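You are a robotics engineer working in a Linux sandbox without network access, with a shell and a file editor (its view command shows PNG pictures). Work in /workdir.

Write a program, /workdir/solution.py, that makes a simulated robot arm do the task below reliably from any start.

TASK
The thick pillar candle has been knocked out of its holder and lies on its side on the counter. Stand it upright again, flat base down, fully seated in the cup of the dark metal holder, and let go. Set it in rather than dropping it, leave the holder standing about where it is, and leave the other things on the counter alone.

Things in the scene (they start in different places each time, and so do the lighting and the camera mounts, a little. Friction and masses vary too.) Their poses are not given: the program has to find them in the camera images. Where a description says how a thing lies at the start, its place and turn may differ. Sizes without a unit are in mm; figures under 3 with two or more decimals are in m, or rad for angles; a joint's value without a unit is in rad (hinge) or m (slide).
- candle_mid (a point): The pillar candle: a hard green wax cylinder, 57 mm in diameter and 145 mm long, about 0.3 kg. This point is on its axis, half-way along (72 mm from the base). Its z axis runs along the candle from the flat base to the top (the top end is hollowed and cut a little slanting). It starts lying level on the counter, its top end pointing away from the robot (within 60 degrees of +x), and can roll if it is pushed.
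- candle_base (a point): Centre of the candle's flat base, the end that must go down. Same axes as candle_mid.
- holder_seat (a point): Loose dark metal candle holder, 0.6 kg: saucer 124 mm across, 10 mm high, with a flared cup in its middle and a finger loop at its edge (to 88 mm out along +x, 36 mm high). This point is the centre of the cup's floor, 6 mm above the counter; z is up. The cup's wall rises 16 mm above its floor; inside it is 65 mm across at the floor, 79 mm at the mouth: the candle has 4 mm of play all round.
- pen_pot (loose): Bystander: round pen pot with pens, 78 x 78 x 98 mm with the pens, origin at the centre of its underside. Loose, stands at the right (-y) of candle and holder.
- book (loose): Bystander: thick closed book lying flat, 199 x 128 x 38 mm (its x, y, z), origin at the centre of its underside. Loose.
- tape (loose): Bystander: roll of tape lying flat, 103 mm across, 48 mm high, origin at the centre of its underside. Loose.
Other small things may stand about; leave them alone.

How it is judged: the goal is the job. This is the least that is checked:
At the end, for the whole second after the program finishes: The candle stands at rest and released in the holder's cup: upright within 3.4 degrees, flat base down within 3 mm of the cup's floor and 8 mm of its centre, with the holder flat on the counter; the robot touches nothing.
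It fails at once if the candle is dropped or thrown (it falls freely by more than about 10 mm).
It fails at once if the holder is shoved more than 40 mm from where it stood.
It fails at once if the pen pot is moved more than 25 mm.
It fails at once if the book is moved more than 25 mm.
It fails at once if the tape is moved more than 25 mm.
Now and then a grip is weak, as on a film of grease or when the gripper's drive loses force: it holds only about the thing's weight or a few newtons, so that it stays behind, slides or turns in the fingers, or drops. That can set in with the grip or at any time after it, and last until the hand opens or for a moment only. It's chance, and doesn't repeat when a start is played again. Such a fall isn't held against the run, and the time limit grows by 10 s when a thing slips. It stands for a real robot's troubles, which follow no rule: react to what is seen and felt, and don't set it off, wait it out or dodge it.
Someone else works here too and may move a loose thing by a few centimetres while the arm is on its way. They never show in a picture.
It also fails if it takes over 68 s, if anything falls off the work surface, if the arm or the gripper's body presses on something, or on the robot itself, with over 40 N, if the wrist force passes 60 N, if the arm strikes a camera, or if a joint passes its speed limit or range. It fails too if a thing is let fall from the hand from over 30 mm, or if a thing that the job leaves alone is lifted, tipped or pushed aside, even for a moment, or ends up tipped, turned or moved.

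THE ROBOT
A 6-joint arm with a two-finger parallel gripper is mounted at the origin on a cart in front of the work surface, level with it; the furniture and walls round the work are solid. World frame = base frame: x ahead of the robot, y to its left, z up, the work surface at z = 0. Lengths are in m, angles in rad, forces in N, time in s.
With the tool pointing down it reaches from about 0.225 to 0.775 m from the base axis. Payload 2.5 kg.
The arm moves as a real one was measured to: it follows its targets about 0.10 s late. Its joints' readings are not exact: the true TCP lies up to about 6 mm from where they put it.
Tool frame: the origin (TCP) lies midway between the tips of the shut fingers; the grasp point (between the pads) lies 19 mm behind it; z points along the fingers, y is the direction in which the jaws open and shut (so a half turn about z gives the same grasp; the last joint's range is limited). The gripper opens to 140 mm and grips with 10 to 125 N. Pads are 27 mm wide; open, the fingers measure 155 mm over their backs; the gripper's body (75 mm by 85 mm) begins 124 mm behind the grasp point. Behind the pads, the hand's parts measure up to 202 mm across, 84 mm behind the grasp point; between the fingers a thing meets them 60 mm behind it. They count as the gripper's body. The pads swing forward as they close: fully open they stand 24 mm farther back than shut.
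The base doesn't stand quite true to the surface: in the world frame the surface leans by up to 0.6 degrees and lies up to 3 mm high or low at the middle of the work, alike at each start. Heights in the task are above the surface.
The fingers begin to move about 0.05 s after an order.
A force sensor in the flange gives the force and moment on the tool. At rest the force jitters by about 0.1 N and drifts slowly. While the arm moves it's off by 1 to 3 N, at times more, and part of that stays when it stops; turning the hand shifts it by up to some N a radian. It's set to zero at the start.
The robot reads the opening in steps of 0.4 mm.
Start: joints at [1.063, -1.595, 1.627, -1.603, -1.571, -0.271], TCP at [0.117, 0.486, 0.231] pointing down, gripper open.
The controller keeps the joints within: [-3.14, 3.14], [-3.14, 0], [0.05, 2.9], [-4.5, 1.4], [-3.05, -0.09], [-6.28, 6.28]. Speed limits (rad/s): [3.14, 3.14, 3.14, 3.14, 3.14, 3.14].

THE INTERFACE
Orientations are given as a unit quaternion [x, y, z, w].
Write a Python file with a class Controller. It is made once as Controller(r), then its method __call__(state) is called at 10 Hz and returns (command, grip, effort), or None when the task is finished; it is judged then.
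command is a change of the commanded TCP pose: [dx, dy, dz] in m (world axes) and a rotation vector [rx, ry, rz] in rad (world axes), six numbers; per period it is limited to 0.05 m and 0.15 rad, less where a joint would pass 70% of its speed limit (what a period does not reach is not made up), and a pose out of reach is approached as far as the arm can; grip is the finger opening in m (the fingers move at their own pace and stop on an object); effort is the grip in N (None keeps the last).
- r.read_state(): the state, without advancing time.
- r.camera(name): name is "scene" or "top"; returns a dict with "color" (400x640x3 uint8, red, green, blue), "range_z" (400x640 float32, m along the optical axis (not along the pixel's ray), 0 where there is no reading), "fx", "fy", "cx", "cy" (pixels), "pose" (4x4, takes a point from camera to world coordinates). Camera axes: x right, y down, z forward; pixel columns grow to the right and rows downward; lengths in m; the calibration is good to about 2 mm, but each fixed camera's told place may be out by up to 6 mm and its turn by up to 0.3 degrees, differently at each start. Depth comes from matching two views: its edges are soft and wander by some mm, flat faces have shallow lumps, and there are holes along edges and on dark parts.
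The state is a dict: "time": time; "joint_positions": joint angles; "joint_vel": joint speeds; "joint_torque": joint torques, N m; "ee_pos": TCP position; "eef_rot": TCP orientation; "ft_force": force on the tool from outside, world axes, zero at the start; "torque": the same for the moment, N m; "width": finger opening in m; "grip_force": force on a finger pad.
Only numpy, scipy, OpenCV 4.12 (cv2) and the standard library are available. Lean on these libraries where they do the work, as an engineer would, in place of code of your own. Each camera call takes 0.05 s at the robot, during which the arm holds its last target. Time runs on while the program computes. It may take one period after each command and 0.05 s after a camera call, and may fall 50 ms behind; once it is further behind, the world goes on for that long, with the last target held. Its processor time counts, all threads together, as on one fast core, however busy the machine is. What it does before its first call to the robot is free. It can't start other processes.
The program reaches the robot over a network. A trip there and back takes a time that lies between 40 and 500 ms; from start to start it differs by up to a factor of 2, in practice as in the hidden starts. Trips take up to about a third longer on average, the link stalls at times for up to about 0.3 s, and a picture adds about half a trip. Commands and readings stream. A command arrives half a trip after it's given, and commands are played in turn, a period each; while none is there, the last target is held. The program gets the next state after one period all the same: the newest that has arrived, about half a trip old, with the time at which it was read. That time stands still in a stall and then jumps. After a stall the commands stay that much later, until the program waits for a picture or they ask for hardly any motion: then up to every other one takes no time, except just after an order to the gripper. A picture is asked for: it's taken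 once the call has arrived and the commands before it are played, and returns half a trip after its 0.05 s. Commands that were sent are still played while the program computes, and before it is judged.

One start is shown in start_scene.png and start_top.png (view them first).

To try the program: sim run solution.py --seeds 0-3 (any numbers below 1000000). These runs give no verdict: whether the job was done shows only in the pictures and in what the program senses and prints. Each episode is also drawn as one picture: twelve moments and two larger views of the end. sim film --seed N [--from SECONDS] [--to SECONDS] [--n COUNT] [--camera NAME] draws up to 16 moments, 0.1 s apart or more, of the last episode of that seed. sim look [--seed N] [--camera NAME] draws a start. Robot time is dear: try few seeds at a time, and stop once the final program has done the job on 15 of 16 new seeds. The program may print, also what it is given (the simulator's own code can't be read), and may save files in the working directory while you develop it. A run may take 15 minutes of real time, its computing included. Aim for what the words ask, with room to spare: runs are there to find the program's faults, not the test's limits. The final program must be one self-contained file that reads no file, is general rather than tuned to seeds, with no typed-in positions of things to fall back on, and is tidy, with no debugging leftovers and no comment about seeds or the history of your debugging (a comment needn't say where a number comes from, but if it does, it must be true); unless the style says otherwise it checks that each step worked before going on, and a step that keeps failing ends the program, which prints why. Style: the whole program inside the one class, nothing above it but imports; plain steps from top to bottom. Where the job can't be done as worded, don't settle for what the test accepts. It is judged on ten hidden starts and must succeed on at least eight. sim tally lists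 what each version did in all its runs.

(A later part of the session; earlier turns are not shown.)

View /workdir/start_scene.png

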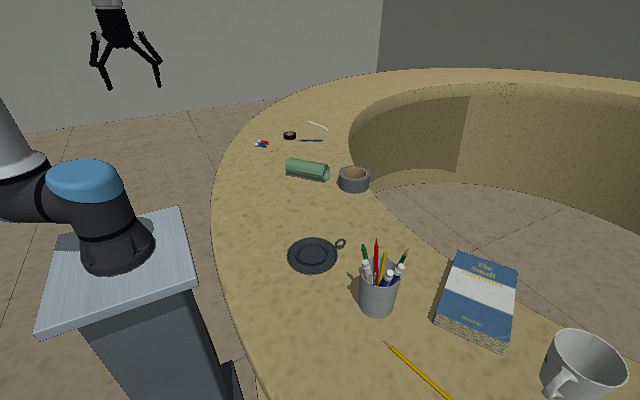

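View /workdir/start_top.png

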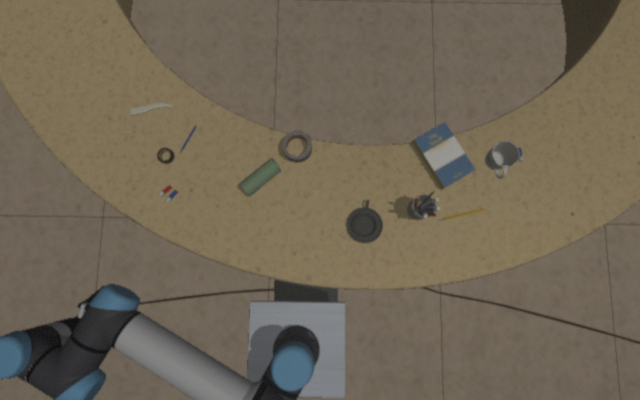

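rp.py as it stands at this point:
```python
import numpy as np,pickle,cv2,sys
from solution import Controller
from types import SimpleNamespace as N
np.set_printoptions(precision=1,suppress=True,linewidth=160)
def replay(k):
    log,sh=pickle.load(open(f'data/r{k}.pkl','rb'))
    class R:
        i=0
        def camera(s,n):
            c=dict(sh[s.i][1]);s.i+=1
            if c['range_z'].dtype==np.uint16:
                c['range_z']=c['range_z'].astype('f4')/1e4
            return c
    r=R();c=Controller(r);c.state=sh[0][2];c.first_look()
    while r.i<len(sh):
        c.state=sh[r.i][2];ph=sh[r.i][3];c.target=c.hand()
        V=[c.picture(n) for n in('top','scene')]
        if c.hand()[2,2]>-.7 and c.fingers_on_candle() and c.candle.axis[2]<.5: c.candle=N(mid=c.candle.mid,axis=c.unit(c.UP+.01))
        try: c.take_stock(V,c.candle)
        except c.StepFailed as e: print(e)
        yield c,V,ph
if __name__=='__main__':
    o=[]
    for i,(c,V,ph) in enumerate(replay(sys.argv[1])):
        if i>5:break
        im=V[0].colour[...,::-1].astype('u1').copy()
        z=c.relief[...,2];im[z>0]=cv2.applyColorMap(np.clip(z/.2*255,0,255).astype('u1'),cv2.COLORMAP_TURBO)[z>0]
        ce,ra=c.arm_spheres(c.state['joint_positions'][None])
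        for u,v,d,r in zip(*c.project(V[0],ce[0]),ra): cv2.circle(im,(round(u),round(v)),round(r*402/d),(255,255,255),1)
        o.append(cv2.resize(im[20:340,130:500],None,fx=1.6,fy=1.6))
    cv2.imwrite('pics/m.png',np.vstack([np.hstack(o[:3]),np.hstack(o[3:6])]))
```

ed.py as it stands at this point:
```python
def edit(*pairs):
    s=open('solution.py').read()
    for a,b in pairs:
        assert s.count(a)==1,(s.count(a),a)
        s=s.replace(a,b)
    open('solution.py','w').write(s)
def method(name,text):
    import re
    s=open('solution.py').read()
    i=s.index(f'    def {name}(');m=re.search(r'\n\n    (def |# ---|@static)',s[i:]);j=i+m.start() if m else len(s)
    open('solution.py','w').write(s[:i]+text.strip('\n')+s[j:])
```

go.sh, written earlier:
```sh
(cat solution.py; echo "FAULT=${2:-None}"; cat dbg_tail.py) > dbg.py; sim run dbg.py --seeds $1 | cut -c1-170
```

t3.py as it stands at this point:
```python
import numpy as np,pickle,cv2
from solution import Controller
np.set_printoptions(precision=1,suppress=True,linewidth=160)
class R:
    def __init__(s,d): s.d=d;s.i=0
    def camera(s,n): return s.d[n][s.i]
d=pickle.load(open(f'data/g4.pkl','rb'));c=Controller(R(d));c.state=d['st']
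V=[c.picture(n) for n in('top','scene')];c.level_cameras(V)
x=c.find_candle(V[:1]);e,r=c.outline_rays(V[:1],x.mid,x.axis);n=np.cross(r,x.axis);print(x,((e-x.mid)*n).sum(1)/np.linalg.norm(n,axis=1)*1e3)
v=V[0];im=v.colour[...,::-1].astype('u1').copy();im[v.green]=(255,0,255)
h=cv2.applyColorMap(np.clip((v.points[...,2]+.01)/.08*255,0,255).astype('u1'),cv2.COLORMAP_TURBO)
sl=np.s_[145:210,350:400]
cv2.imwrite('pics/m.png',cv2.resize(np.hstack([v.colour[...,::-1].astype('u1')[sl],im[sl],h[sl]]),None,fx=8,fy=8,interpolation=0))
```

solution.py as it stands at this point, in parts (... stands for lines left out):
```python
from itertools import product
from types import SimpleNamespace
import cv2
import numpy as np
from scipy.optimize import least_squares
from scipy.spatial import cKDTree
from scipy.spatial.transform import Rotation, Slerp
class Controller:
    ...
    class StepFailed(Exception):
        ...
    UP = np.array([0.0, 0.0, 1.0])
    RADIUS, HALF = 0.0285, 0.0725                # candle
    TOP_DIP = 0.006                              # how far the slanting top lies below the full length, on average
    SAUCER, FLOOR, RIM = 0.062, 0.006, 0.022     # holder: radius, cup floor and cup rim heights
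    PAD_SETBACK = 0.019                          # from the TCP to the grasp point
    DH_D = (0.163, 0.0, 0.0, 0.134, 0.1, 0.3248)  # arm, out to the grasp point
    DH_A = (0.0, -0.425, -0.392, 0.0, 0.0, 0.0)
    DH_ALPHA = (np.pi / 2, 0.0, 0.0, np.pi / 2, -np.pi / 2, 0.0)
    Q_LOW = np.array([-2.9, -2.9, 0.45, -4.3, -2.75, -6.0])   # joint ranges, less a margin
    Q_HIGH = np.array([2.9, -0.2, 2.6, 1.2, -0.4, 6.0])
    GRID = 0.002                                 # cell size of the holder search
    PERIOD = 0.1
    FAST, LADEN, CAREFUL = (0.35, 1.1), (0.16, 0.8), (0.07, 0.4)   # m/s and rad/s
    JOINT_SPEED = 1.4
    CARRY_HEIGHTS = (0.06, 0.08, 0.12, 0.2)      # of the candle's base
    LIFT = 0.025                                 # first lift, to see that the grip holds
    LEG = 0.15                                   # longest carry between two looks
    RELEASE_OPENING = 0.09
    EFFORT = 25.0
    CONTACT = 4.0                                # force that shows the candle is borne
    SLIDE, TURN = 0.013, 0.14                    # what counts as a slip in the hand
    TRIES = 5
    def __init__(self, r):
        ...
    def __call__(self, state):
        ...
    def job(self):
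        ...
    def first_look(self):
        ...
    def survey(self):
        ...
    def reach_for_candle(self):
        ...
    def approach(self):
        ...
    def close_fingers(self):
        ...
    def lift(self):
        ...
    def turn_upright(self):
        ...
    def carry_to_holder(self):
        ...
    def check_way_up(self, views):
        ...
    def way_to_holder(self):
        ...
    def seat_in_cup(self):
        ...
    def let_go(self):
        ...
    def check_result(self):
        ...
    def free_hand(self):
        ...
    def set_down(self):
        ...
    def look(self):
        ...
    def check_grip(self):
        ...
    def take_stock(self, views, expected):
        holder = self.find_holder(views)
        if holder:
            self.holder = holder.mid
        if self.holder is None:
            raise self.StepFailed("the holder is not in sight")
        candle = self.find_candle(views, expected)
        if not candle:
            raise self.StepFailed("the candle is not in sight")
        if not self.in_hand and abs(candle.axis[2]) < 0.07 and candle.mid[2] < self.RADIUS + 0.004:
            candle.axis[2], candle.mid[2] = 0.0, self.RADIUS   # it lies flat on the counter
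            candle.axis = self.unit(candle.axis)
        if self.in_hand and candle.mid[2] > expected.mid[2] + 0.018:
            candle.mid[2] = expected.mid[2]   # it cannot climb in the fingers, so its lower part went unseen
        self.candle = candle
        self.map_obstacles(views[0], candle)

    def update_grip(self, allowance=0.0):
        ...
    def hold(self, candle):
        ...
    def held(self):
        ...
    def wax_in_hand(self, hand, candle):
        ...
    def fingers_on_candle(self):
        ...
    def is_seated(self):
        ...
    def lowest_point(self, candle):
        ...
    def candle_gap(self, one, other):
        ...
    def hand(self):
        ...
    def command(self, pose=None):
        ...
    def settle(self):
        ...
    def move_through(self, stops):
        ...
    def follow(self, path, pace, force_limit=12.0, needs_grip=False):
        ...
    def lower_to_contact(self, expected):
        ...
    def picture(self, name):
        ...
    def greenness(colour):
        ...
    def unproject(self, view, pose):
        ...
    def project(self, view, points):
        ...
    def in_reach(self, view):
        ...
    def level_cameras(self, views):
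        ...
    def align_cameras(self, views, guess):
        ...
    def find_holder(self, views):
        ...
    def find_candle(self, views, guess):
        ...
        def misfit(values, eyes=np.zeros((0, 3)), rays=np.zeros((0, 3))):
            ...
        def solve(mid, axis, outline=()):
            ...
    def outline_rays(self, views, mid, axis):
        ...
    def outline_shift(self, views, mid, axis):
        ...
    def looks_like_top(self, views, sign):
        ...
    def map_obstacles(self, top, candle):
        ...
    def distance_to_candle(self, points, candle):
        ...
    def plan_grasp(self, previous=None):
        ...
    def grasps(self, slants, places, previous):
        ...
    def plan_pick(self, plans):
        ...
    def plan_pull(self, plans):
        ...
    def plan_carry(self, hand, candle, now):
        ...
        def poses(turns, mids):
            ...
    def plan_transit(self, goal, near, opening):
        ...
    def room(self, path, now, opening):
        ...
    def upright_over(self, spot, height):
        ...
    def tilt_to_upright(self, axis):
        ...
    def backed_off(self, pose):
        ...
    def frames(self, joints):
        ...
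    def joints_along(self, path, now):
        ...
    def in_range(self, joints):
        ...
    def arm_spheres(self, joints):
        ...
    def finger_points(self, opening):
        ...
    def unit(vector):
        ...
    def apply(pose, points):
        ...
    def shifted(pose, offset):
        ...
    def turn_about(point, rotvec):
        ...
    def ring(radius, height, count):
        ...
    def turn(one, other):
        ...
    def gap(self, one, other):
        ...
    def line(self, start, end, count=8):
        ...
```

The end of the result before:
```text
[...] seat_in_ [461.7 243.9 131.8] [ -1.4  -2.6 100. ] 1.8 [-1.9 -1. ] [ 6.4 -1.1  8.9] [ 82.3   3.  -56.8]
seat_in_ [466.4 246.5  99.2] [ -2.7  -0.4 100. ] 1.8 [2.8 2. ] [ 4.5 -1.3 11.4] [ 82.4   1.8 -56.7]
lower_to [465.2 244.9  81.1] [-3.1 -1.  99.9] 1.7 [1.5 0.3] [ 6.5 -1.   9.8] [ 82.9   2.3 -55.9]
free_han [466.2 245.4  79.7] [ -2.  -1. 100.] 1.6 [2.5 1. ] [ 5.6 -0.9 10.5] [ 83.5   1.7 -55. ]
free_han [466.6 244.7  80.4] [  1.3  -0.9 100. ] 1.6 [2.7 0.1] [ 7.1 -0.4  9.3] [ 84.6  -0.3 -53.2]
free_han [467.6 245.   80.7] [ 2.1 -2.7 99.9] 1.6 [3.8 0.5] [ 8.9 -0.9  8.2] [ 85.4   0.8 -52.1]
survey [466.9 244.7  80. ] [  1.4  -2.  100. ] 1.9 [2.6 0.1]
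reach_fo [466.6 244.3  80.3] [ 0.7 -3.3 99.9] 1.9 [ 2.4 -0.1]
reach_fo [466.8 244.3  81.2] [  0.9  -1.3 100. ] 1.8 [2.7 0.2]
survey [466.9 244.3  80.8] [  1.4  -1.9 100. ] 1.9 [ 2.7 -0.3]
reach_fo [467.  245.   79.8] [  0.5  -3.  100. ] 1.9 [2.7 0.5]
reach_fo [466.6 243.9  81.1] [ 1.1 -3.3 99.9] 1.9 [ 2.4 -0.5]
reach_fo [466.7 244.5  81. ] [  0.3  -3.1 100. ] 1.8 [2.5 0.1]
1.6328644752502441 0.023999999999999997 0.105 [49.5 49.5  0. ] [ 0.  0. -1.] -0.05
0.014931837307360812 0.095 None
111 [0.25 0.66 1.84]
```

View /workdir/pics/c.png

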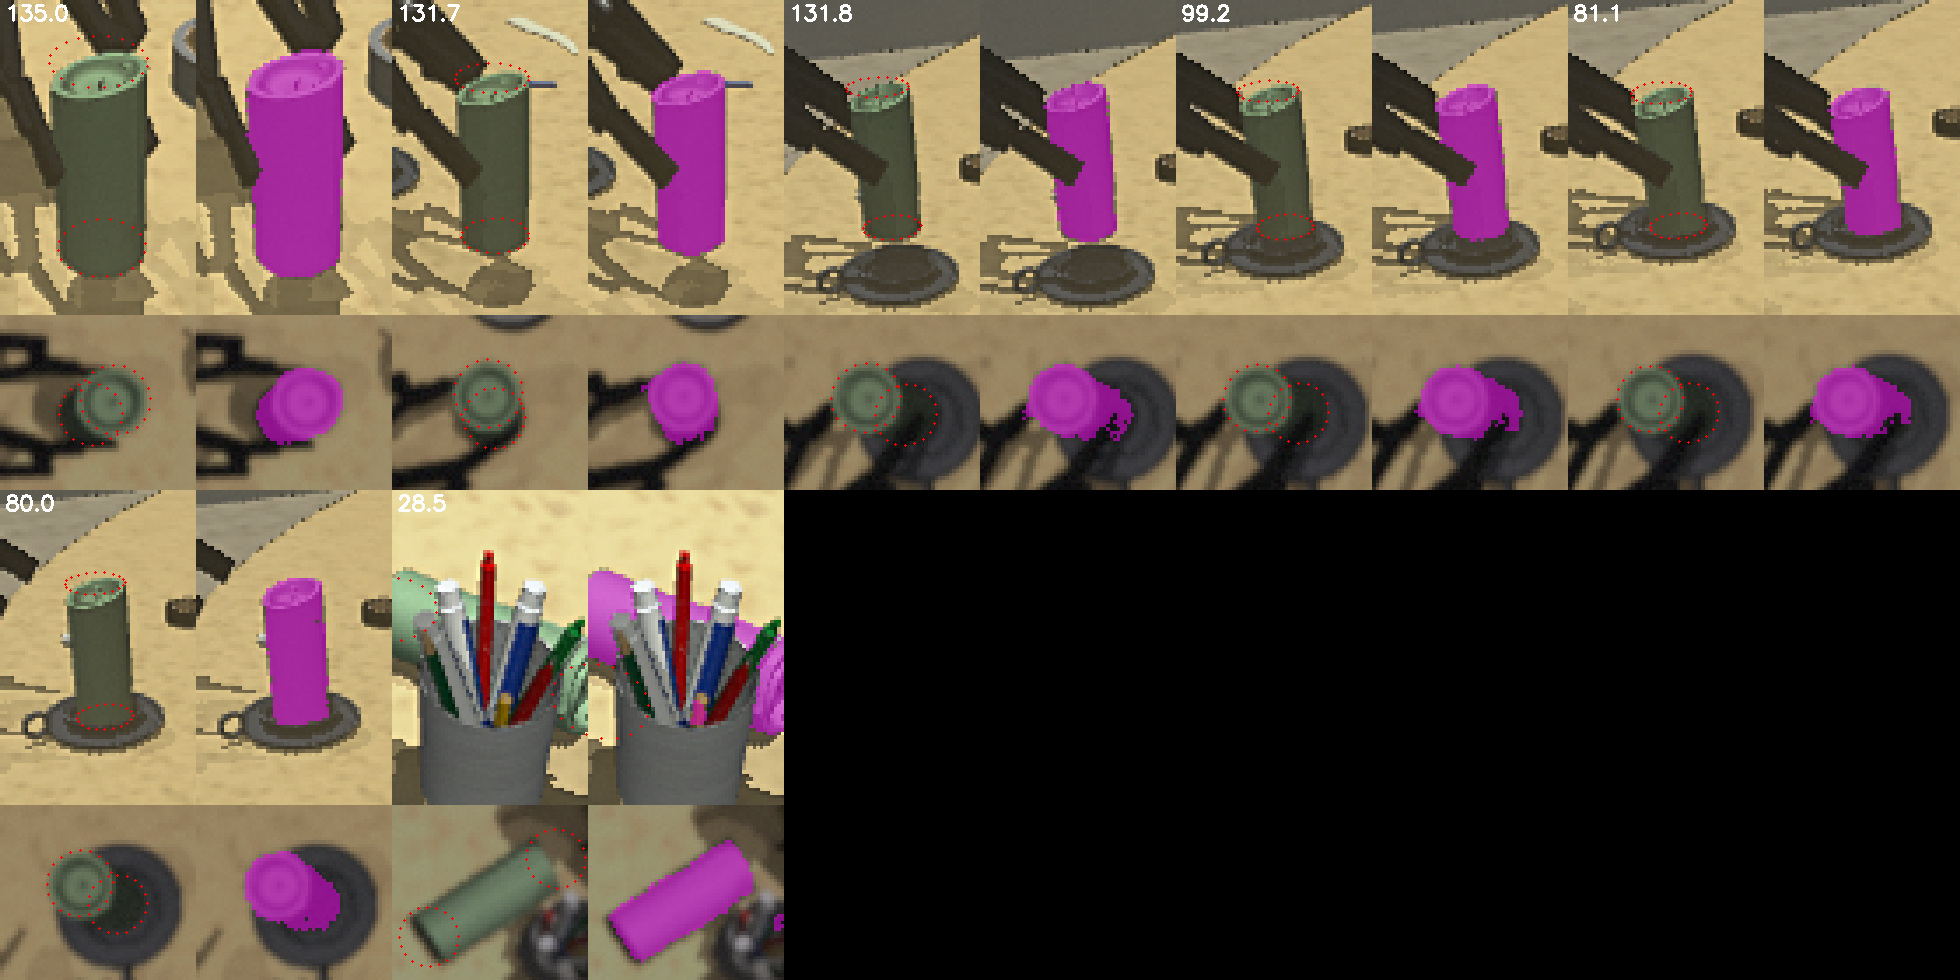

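```bash
cd /workdir; rm data/r*.pkl; sh go.sh 1011; sh go.sh 1000; sim film --seed 1011 --from 6 --to 22 --n 16 --camera top
```

```text
seed 1011: ran (43.22 s, 2.37 s of it while the program computed)
  peaks (forces smoothed over 0.04 s; joint_speed as a share of its limit): {'wrist_N': 7.93, 'joint_speed': 0.44}; upsets: ['candle was moved 32 mm at 4.5 s']
  printed:
    0.0  H[487.6  85.1] C[ 522.4 -329.6   28.5] ax[ 51.2 -85.9   0. ] seen 2.7 w139.9 gf0 [None, None]
    5.7 approa H[487.8  85. ] C[ 492.1 -341.    28.5] ax[ 50.  -86.6   0. ] seen 2.3 w77.1 gf0 d[-30.3 -11.4   0. ] gap 33.4 [None, None]
    8.4 approa H[487.7  84.9] C[ 491.9 -341.8   31.6] ax[ 48.  -87.4   7.6] seen 1.1 w105.1 gf0 d[-0.2 -0.7  3.1] gap 8.9 [None, None]
    9.8 approa H[487.6  84.7] C[ 492.  -341.5   31.6] ax[ 47.8 -87.5   7.7] seen 1.1 w105.1 gf0 d[0.1 0.2 0. ] gap 0.4 [None, None]
    13.1 approa H[487.9  85. ] C[ 493.5 -343.4   28.5] ax[ 51.4 -85.8   0. ] seen 0.8 w105.1 gf0 d[ 1.5 -1.9 -3.1] gap 9.6 [None, None]
    17.6 let_go H[487.8  85.1] C[ 545.2 -290.1   28.5] ax[ 47.4 -88.    0. ] seen 2.4 w90.0 gf0 d[ 2.2  3.8 -0. ] gap 4.7 [None, None]
    19.7 approa H[487.9  85. ] C[ 544.9 -290.8   28.5] ax[ 45.8 -88.9   0. ] seen 3.3 w94.9 gf0 d[-0.3 -0.7  0. ] gap 2.0 [None, None]
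    22.6 approa H[487.8  85.2] C[ 544.7 -291.2   28.5] ax[ 44.9 -89.4   0. ] seen 2.7 w94.9 gf0 d[-0.2 -0.4  0. ] gap 1.1 [None, None]
    24.7 lift H[487.8  85.2] C[ 547.2 -288.8   53.7] ax[ 44.9 -89.3   3.5] seen 3.2 w55.9 gf25 d[2.5 2.4 0.2] gap 4.7 inhand [-2.  -3.   3.6] [None, True]
    27.9 turn_u H[487.7  84.8] C[ 549.6 -295.   137.4] ax[  0.4  -1.6 100. ] seen 3.5 w55.9 gf25 d[ 2.3 -6.2  4.9] gap 9.2 [None, True]
    30.1 carry_ H[488.   85.5] C[ 560.  -156.3  131.9] ax[ -0.8  -2.  100. ] seen 2.8 w55.9 gf25 d[ 0.3 -0.8 -0.6] gap 2.4 [None, True]
    32.2 carry_ H[487.6  85.7] C[538.3 -27.8 131.6] ax[ -0.9  -1.2 100. ] seen 2.3 w55.9 gf25 d[ 0.5 -1.2 -0.9] gap 2.3 [None, True]
    34.2 seat_i H[487.9  85.2] C[487.3  84.8 133.2] ax[  0.1   0.2 100. ] seen 2.1 w55.9 gf25 d[-0.2 -1.   0.7] gap 1.3 [None, True]
    35.8 seat_i H[488.1  85.5] C[487.8  85.2 103.4] ax[ 2.1  2.7 99.9] seen 2.0 w55.9 gf25 d[-0.1  0.   0.9] gap 2.6 [None, True]
    39.5 lower_ H[488.  85.] C[488.3  85.9  76.4] ax[ -0.6  -0.1 100. ] seen 1.9 w55.9 gf26 d[ 0.2  0.4 -4.1] gap 4.1 [None, True]
    41.8 check_ H[487.9  85.1] C[488.3  84.8  77.1] ax[  0.3  -1.  100. ] seen 2.0 w90.0 gf0 d[ 0.1 -1.1  0.7] gap 2.0 [None, True]
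    Done: the candle stands in its holder.
    log 0 t 41.2333
seed 1011 drawn, picture: /workdir/pics/film_54_1011.png
1 run
seed 1000: ran (30.26 s, 0.85 s of it while the program computed)
  peaks (forces smoothed over 0.04 s; joint_speed as a share of its limit): {'wrist_N': 8.57, 'joint_speed': 0.29}; upsets: ['candle was moved 30 mm at 3.1 s']
  printed:
    0.0  H[464.1 244.4] C[ 430.7 -265.4   28.5] ax[ 87.2 -48.9   0. ] seen 4.1 w139.9 gf0 [None, None]
    4.7 approa H[464.  244.5] C[ 420.8 -237.1   28.5] ax[ 87.3 -48.8   0. ] seen 4.1 w105.1 gf0 d[-9.9 28.3  0. ] gap 30.0 [None, None]
    5.7 approa H[464.2 244.6] C[ 420.8 -237.2   28.5] ax[ 87.3 -48.8   0. ] seen 4.1 w105.1 gf0 d[ 0.  -0.1  0. ] gap 0.2 [None, None]
    8.2 approa H[464.1 244.4] C[ 421.  -237.2   28.5] ax[ 87.2 -49.    0. ] seen 3.1 w105.1 gf0 d[0.2 0.  0. ] gap 0.3 [None, None]
    10.1 lift H[464.2 244.5] C[ 418.7 -239.6   53.5] ax[ 85.3 -52.    4.1] seen 3.3 w55.9 gf25 d[-2.3 -2.4  0. ] gap 6.8 inhand [-1.9  3.2  3.8] [None, None]
    13.6 turn_u H[463.1 244. ] C[ 425.1 -249.6  135.6] ax[-1.9 -3.1 99.9] seen 3.6 w55.9 gf25 d[  6.4 -10.    3.1] gap 13.6 [None, True]
    15.6 carry_ H[462.4 243.2] C[ 481.4 -136.5  133.5] ax[ -0.9  -0.9 100. ] seen 2.8 w55.9 gf25 d[-0.2  0.3  1. ] gap 1.5 [None, True]
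    17.6 carry_ H[462.7 243.2] C[507.1 -12.4 132.4] ax[ -1.3  -1.1 100. ] seen 2.2 w55.9 gf25 d[-0.5 -0.8 -0.1] gap 2.2 [None, True]
    19.6 carry_ H[464.2 244.5] C[501.6 117.8 132.2] ax[ -0.5  -0.6 100. ] seen 1.9 w55.9 gf25 d[ 0.2  0.5 -0.3] gap 1.1 [None, True]
    21.6 seat_i H[463.7 244.6] C[463.1 243.1 132.7] ax[ -1.2  -2.4 100. ] seen 1.9 w55.9 gf25 d[-1.1 -1.4  0.2] gap 3.7 [None, True]
    23.1 seat_i H[463.7 244.5] C[463.9 244.4 102. ] ax[ -0.1  -2.4 100. ] seen 1.7 w55.9 gf25 d[ 0.2 -0.2 -0.5] gap 1.9 [None, True]
    26.6 lower_ H[463.8 244.5] C[463.8 244.5  80.2] ax[ -0.8  -1.5 100. ] seen 1.6 w55.9 gf26 d[0.1 0.  0. ] gap 1.3 [None, True]
    28.8 check_ H[464.4 244.9] C[464.8 245.1  80.2] ax[  1.5  -2.1 100. ] seen 2.0 w90.0 gf0 d[ 1.   0.6 -0.1] gap 2.3 [None, True]
    Done: the candle stands in its holder.
    log 1 t 28.375
seed 1000 drawn, picture: /workdir/pics/film_55_1000.png
1 run
picture: /workdir/pics/part_0_1011.png
```

View /workdir/pics/part_0_1011.png

```bash
cd /workdir; python3 - <<'E'
from rp import *
L=[(c.relief.copy(),V) for c,V,ph in replay(0)]
a,b=L[0][1][1].colour,L[-1][1][1].colour
sl=np.s_[200:380,310:540]
cv2.imwrite('pics/m.png',cv2.resize(np.hstack([a[sl],b[sl],np.clip(abs(a-b)*3,0,255)[sl]])[...,::-1].astype('u1'),None,fx=2.5,fy=2.5))
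E
```

View /workdir/pics/m.png

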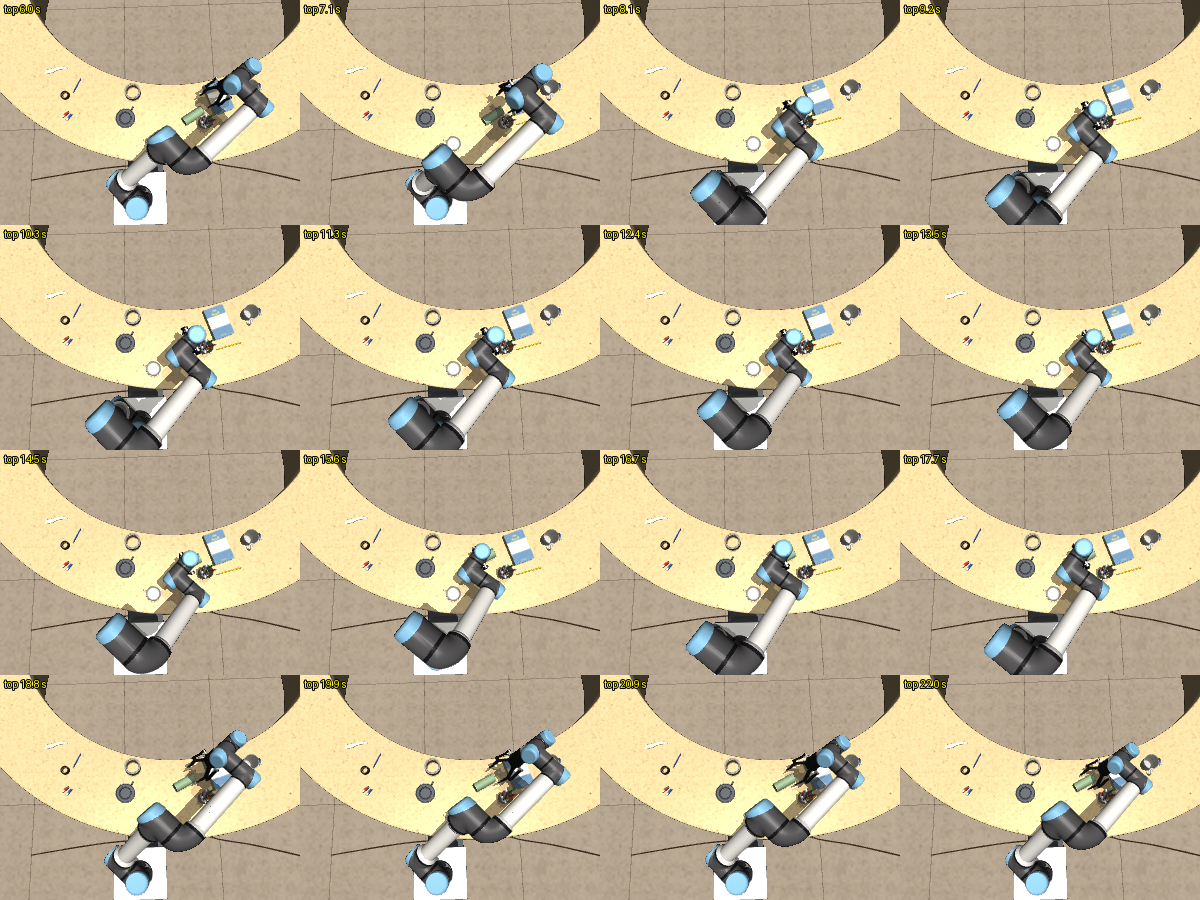

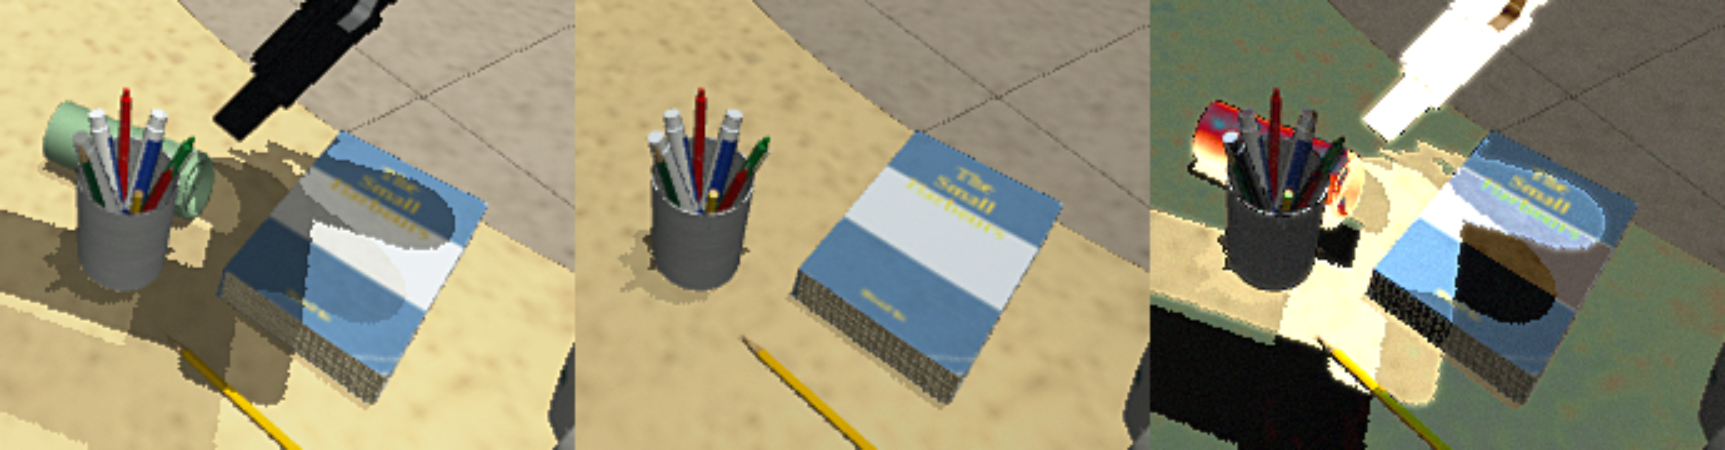

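```bash
cd /workdir; python3 - <<'E'
from ed import *
edit(("abs(candle.axis[2]) < 0.07 and","abs(candle.axis[2]) < 0.12 and"))
E
sim run solution.py --seeds 2000-2015 | grep -v drawn | cut -c1-190
```

```text
seed 2000: ran (32.37 s, 0.5 s of it while the program computed)
  peaks (forces smoothed over 0.04 s; joint_speed as a share of its limit): {'wrist_N': 8.11, 'joint_speed': 0.45}; upsets: ['candle was moved 18 mm at 3.4 s']
  printed:
    Done: the candle stands in its holder.
seed 2001: ran (30.07 s, 0.8 s of it while the program computed)
  peaks (forces smoothed over 0.04 s; joint_speed as a share of its limit): {'wrist_N': 5.9, 'joint_speed': 0.27}
  printed:
    Done: the candle stands in its holder.
seed 2002: ran (28.19 s, 0.6 s of it while the program computed)
  peaks (forces smoothed over 0.04 s; joint_speed as a share of its limit): {'wrist_N': 8.89, 'joint_speed': 0.28}
  printed:
    Done: the candle stands in its holder.
seed 2003: ran (29.6 s, 0.51 s of it while the program computed)
  peaks (forces smoothed over 0.04 s; joint_speed as a share of its limit): {'wrist_N': 5.74, 'joint_speed': 0.33}
  printed:
    Done: the candle stands in its holder.
seed 2004: ran (27.39 s, 0.52 s of it while the program computed)
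  peaks (forces smoothed over 0.04 s; joint_speed as a share of its limit): {'wrist_N': 5.62, 'joint_speed': 0.28}; upsets: ['candle was moved 35 mm at 2.8 s']
  printed:
    Done: the candle stands in its holder.
seed 2005: ran (30.39 s, 0.58 s of it while the program computed)
  peaks (forces smoothed over 0.04 s; joint_speed as a share of its limit): {'wrist_N': 8.88, 'joint_speed': 0.28}; upsets: ['candle was moved 27 mm at 2.8 s']
  printed:
    Done: the candle stands in its holder.
seed 2006: ran (27.98 s, 0.42 s of it while the program computed)
  peaks (forces smoothed over 0.04 s; joint_speed as a share of its limit): {'wrist_N': 7.13, 'joint_speed': 0.27}; upsets: ['candle was moved 24 mm at 2.3 s']
  printed:
    Done: the candle stands in its holder.
seed 2007: ran (27.52 s, 0.5 s of it while the program computed)
  peaks (forces smoothed over 0.04 s; joint_speed as a share of its limit): {'wrist_N': 5.97, 'joint_speed': 0.3}; upsets: ['candle was moved 34 mm at 2.8 s']
  printed:
    Done: the candle stands in its holder.
seed 2008: ran (25.7 s, 0.28 s of it while the program computed)
  peaks (forces smoothed over 0.04 s; joint_speed as a share of its limit): {'wrist_N': 6.41, 'joint_speed': 0.3}
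  printed:
    Done: the candle stands in its holder.
seed 2009: ran (29.03 s, 0.53 s of it while the program computed)
  peaks (forces smoothed over 0.04 s; joint_speed as a share of its limit): {'wrist_N': 16.12, 'joint_speed': 0.42}; upsets: ['candle was moved 31 mm at 2.7 s']
  printed:
    Done: the candle stands in its holder.
seed 2010: ran (25.37 s, 0.53 s of it while the program computed)
  peaks (forces smoothed over 0.04 s; joint_speed as a share of its limit): {'wrist_N': 6.95, 'joint_speed': 0.31}
  printed:
    Done: the candle stands in its holder.
seed 2011: ran (31.45 s, 0.55 s of it while the program computed)
  peaks (forces smoothed over 0.04 s; joint_speed as a share of its limit): {'wrist_N': 15.39, 'joint_speed': 0.44}; upsets: ['candle was moved 30 mm at 3.9 s']
  printed:
    Done: the candle stands in its holder.
seed 2012: ran (36.96 s, 0.9 s of it while the program computed)
  peaks (forces smoothed over 0.04 s; joint_speed as a share of its limit): {'wrist_N': 13.38, 'joint_speed': 0.41}
  printed:
    Try 1 failed at 7.7 s: the grip lost its force.
    Done: the candle stands in its holder.
seed 2013: ran (24.97 s, 0.6 s of it while the program computed)
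  peaks (forces smoothed over 0.04 s; joint_speed as a share of its limit): {'wrist_N': 8.37, 'joint_speed': 0.31}; upsets: ['candle was moved 24 mm at 2.5 s']
  printed:
    Done: the candle stands in its holder.
seed 2014: ran (30.24 s, 0.88 s of it while the program computed)
  peaks (forces smoothed over 0.04 s; joint_speed as a share of its limit): {'wrist_N': 6.25, 'joint_speed': 0.44}; upsets: ['candle was moved 28 mm at 2.2 s']
  printed:
    Done: the candle stands in its holder.
seed 2015: ran (29.87 s, 0.92 s of it while the program computed)
  peaks (forces smoothed over 0.04 s; joint_speed as a share of its limit): {'wrist_N': 7.83, 'joint_speed': 0.28}; upsets: ['candle was moved 31 mm at 3.2 s']
  printed:
    Done: the candle stands in its holder.
16 run
```

```bash
cd /workdir; python3 - <<'E'
import cv2,glob,numpy as np
o=[]
for s in range(2000,2016):
    im=cv2.imread(glob.glob(f'pics/film_*_{s}.png')[0])[675:,600:][110:450,130:600]
    im=im.copy();cv2.putText(im,str(s),(5,330),0,.7,(255,255,255),2);o.append(im)
cv2.imwrite('pics/m.png',np.vstack([np.hstack(o[i:i+4]) for i in range(0,16,4)]))
E
sim tally | tail -8; grep -n "print(\|seed\|open(" solution.py; sed -n 1,12p solution.py; python3 - <<'E'
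import re
s=open('/workdir/solution.py').read()
print([n for n in re.findall(r'def (\w+)',s) if len(re.findall(r'\b'+n+r'\b',s))<2], s.count('\n'))
E
```

View /workdir/pics/m.png

```text
version 12, dbg.py: 1 runs, on seeds 23; peak wrist force 11 N, highest fall 0 mm, largest shift of a thing to be left alone 0 mm
version 13, dbg.py: 1 runs, on seeds 26; peak wrist force 7 N, highest fall 34 mm, largest shift of a thing to be left alone 1 mm
version 14, dbg.py: 1 runs, on seeds 27; peak wrist force 13 N, highest fall 34 mm, largest shift of a thing to be left alone 0 mm
version 15, dbg.py: 1 runs, on seeds 26; peak wrist force 6 N, highest fall 28 mm, largest shift of a thing to be left alone 0 mm
version 16, solution.py: 16 runs, on seeds 1000-1015; peak wrist force 60 N, highest fall 0 mm, largest shift of a thing to be left alone 0 mm
version 17, dbg.py: 2 runs, on seeds 1000,1011; peak wrist force 58 N, highest fall 0 mm, largest shift of a thing to be left alone 0 mm
version 18, dbg.py: 2 runs, on seeds 1000,1011; peak wrist force 9 N, highest fall 0 mm, largest shift of a thing to be left alone 0 mm
version 19, solution.py as it stands: 16 runs, on seeds 2000-2015; peak wrist force 16 N, highest fall 0 mm, largest shift of a thing to be left alone 0 mm
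77:            print(f"Stopped: {why}.")
93:                print("Done: the candle stands in its holder.")
97:                print(f"Try {attempt} failed at {self.state['time']:.1f} s: {why}.")
98:        print(f"Stopped after {self.TRIES} tries: {reason}.")
102:            print(f"The hand could not be freed: {why}.")
from itertools import product
from types import SimpleNamespace

import cv2
import numpy as np
from scipy.optimize import least_squares
from scipy.spatial import cKDTree
from scipy.spatial.transform import Rotation, Slerp


class Controller:
    """Stands the fallen candle in its holder.
['__init__', '__call__'] 992
```

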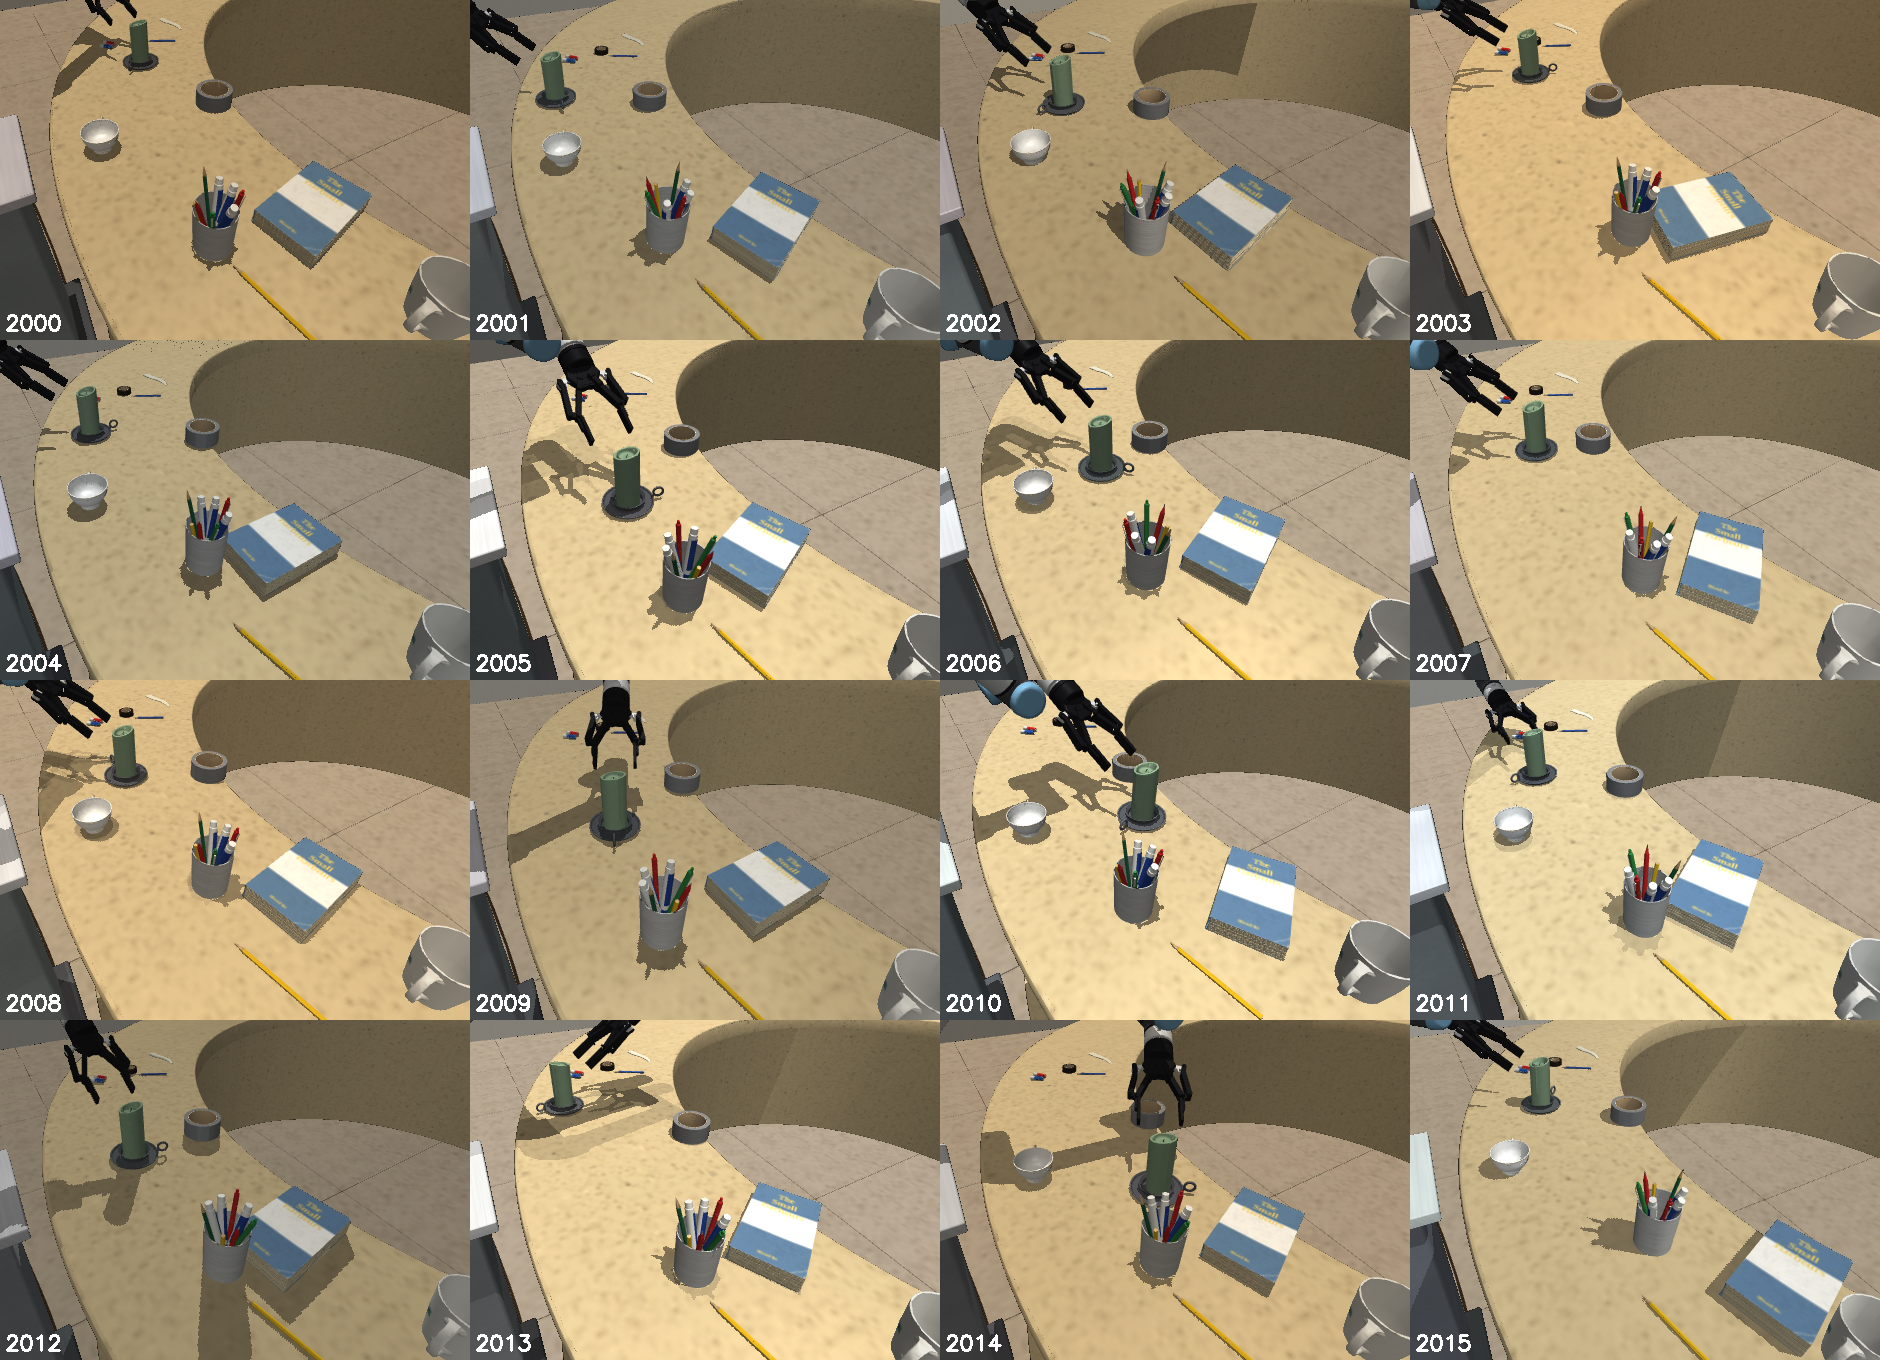

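```bash
cd /workdir; sim tally | cut -c1-190; rm -rf data __pycache__ t[1-8].py a.py v.py rp.py pl.py ed.py base0.py build.py job.txt plan.txt grab.py dbg.py dbg_tail.py go.sh; ls
```

```text
versions 1-7: 27 runs
version 8, dbg.py: 1 runs, on seeds 22; peak wrist force 9 N, highest fall 0 mm, largest shift of a thing to be left alone 0 mm
version 9, dbg.py: 1 runs, on seeds 23; peak wrist force 17 N, highest fall 2 mm, largest shift of a thing to be left alone 1 mm
version 10, dbg.py: 1 runs, on seeds 24; peak wrist force 13 N, highest fall 4 mm, largest shift of a thing to be left alone 0 mm
version 11, dbg.py: 1 runs, on seeds 25; peak wrist force 10 N, highest fall 35 mm, largest shift of a thing to be left alone 0 mm
version 12, dbg.py: 1 runs, on seeds 23; peak wrist force 11 N, highest fall 0 mm, largest shift of a thing to be left alone 0 mm
version 13, dbg.py: 1 runs, on seeds 26; peak wrist force 7 N, highest fall 34 mm, largest shift of a thing to be left alone 1 mm
version 14, dbg.py: 1 runs, on seeds 27; peak wrist force 13 N, highest fall 34 mm, largest shift of a thing to be left alone 0 mm
version 15, dbg.py: 1 runs, on seeds 26; peak wrist force 6 N, highest fall 28 mm, largest shift of a thing to be left alone 0 mm
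version 16, solution.py: 16 runs, on seeds 1000-1015; peak wrist force 60 N, highest fall 0 mm, largest shift of a thing to be left alone 0 mm
version 17, dbg.py: 2 runs, on seeds 1000,1011; peak wrist force 58 N, highest fall 0 mm, largest shift of a thing to be left alone 0 mm
version 18, dbg.py: 2 runs, on seeds 1000,1011; peak wrist force 9 N, highest fall 0 mm, largest shift of a thing to be left alone 0 mm
version 19, solution.py as it stands: 16 runs, on seeds 2000-2015; peak wrist force 16 N, highest fall 0 mm, largest shift of a thing to be left alone 0 mm
pics
solution.py
start_scene.png
start_top.png
```

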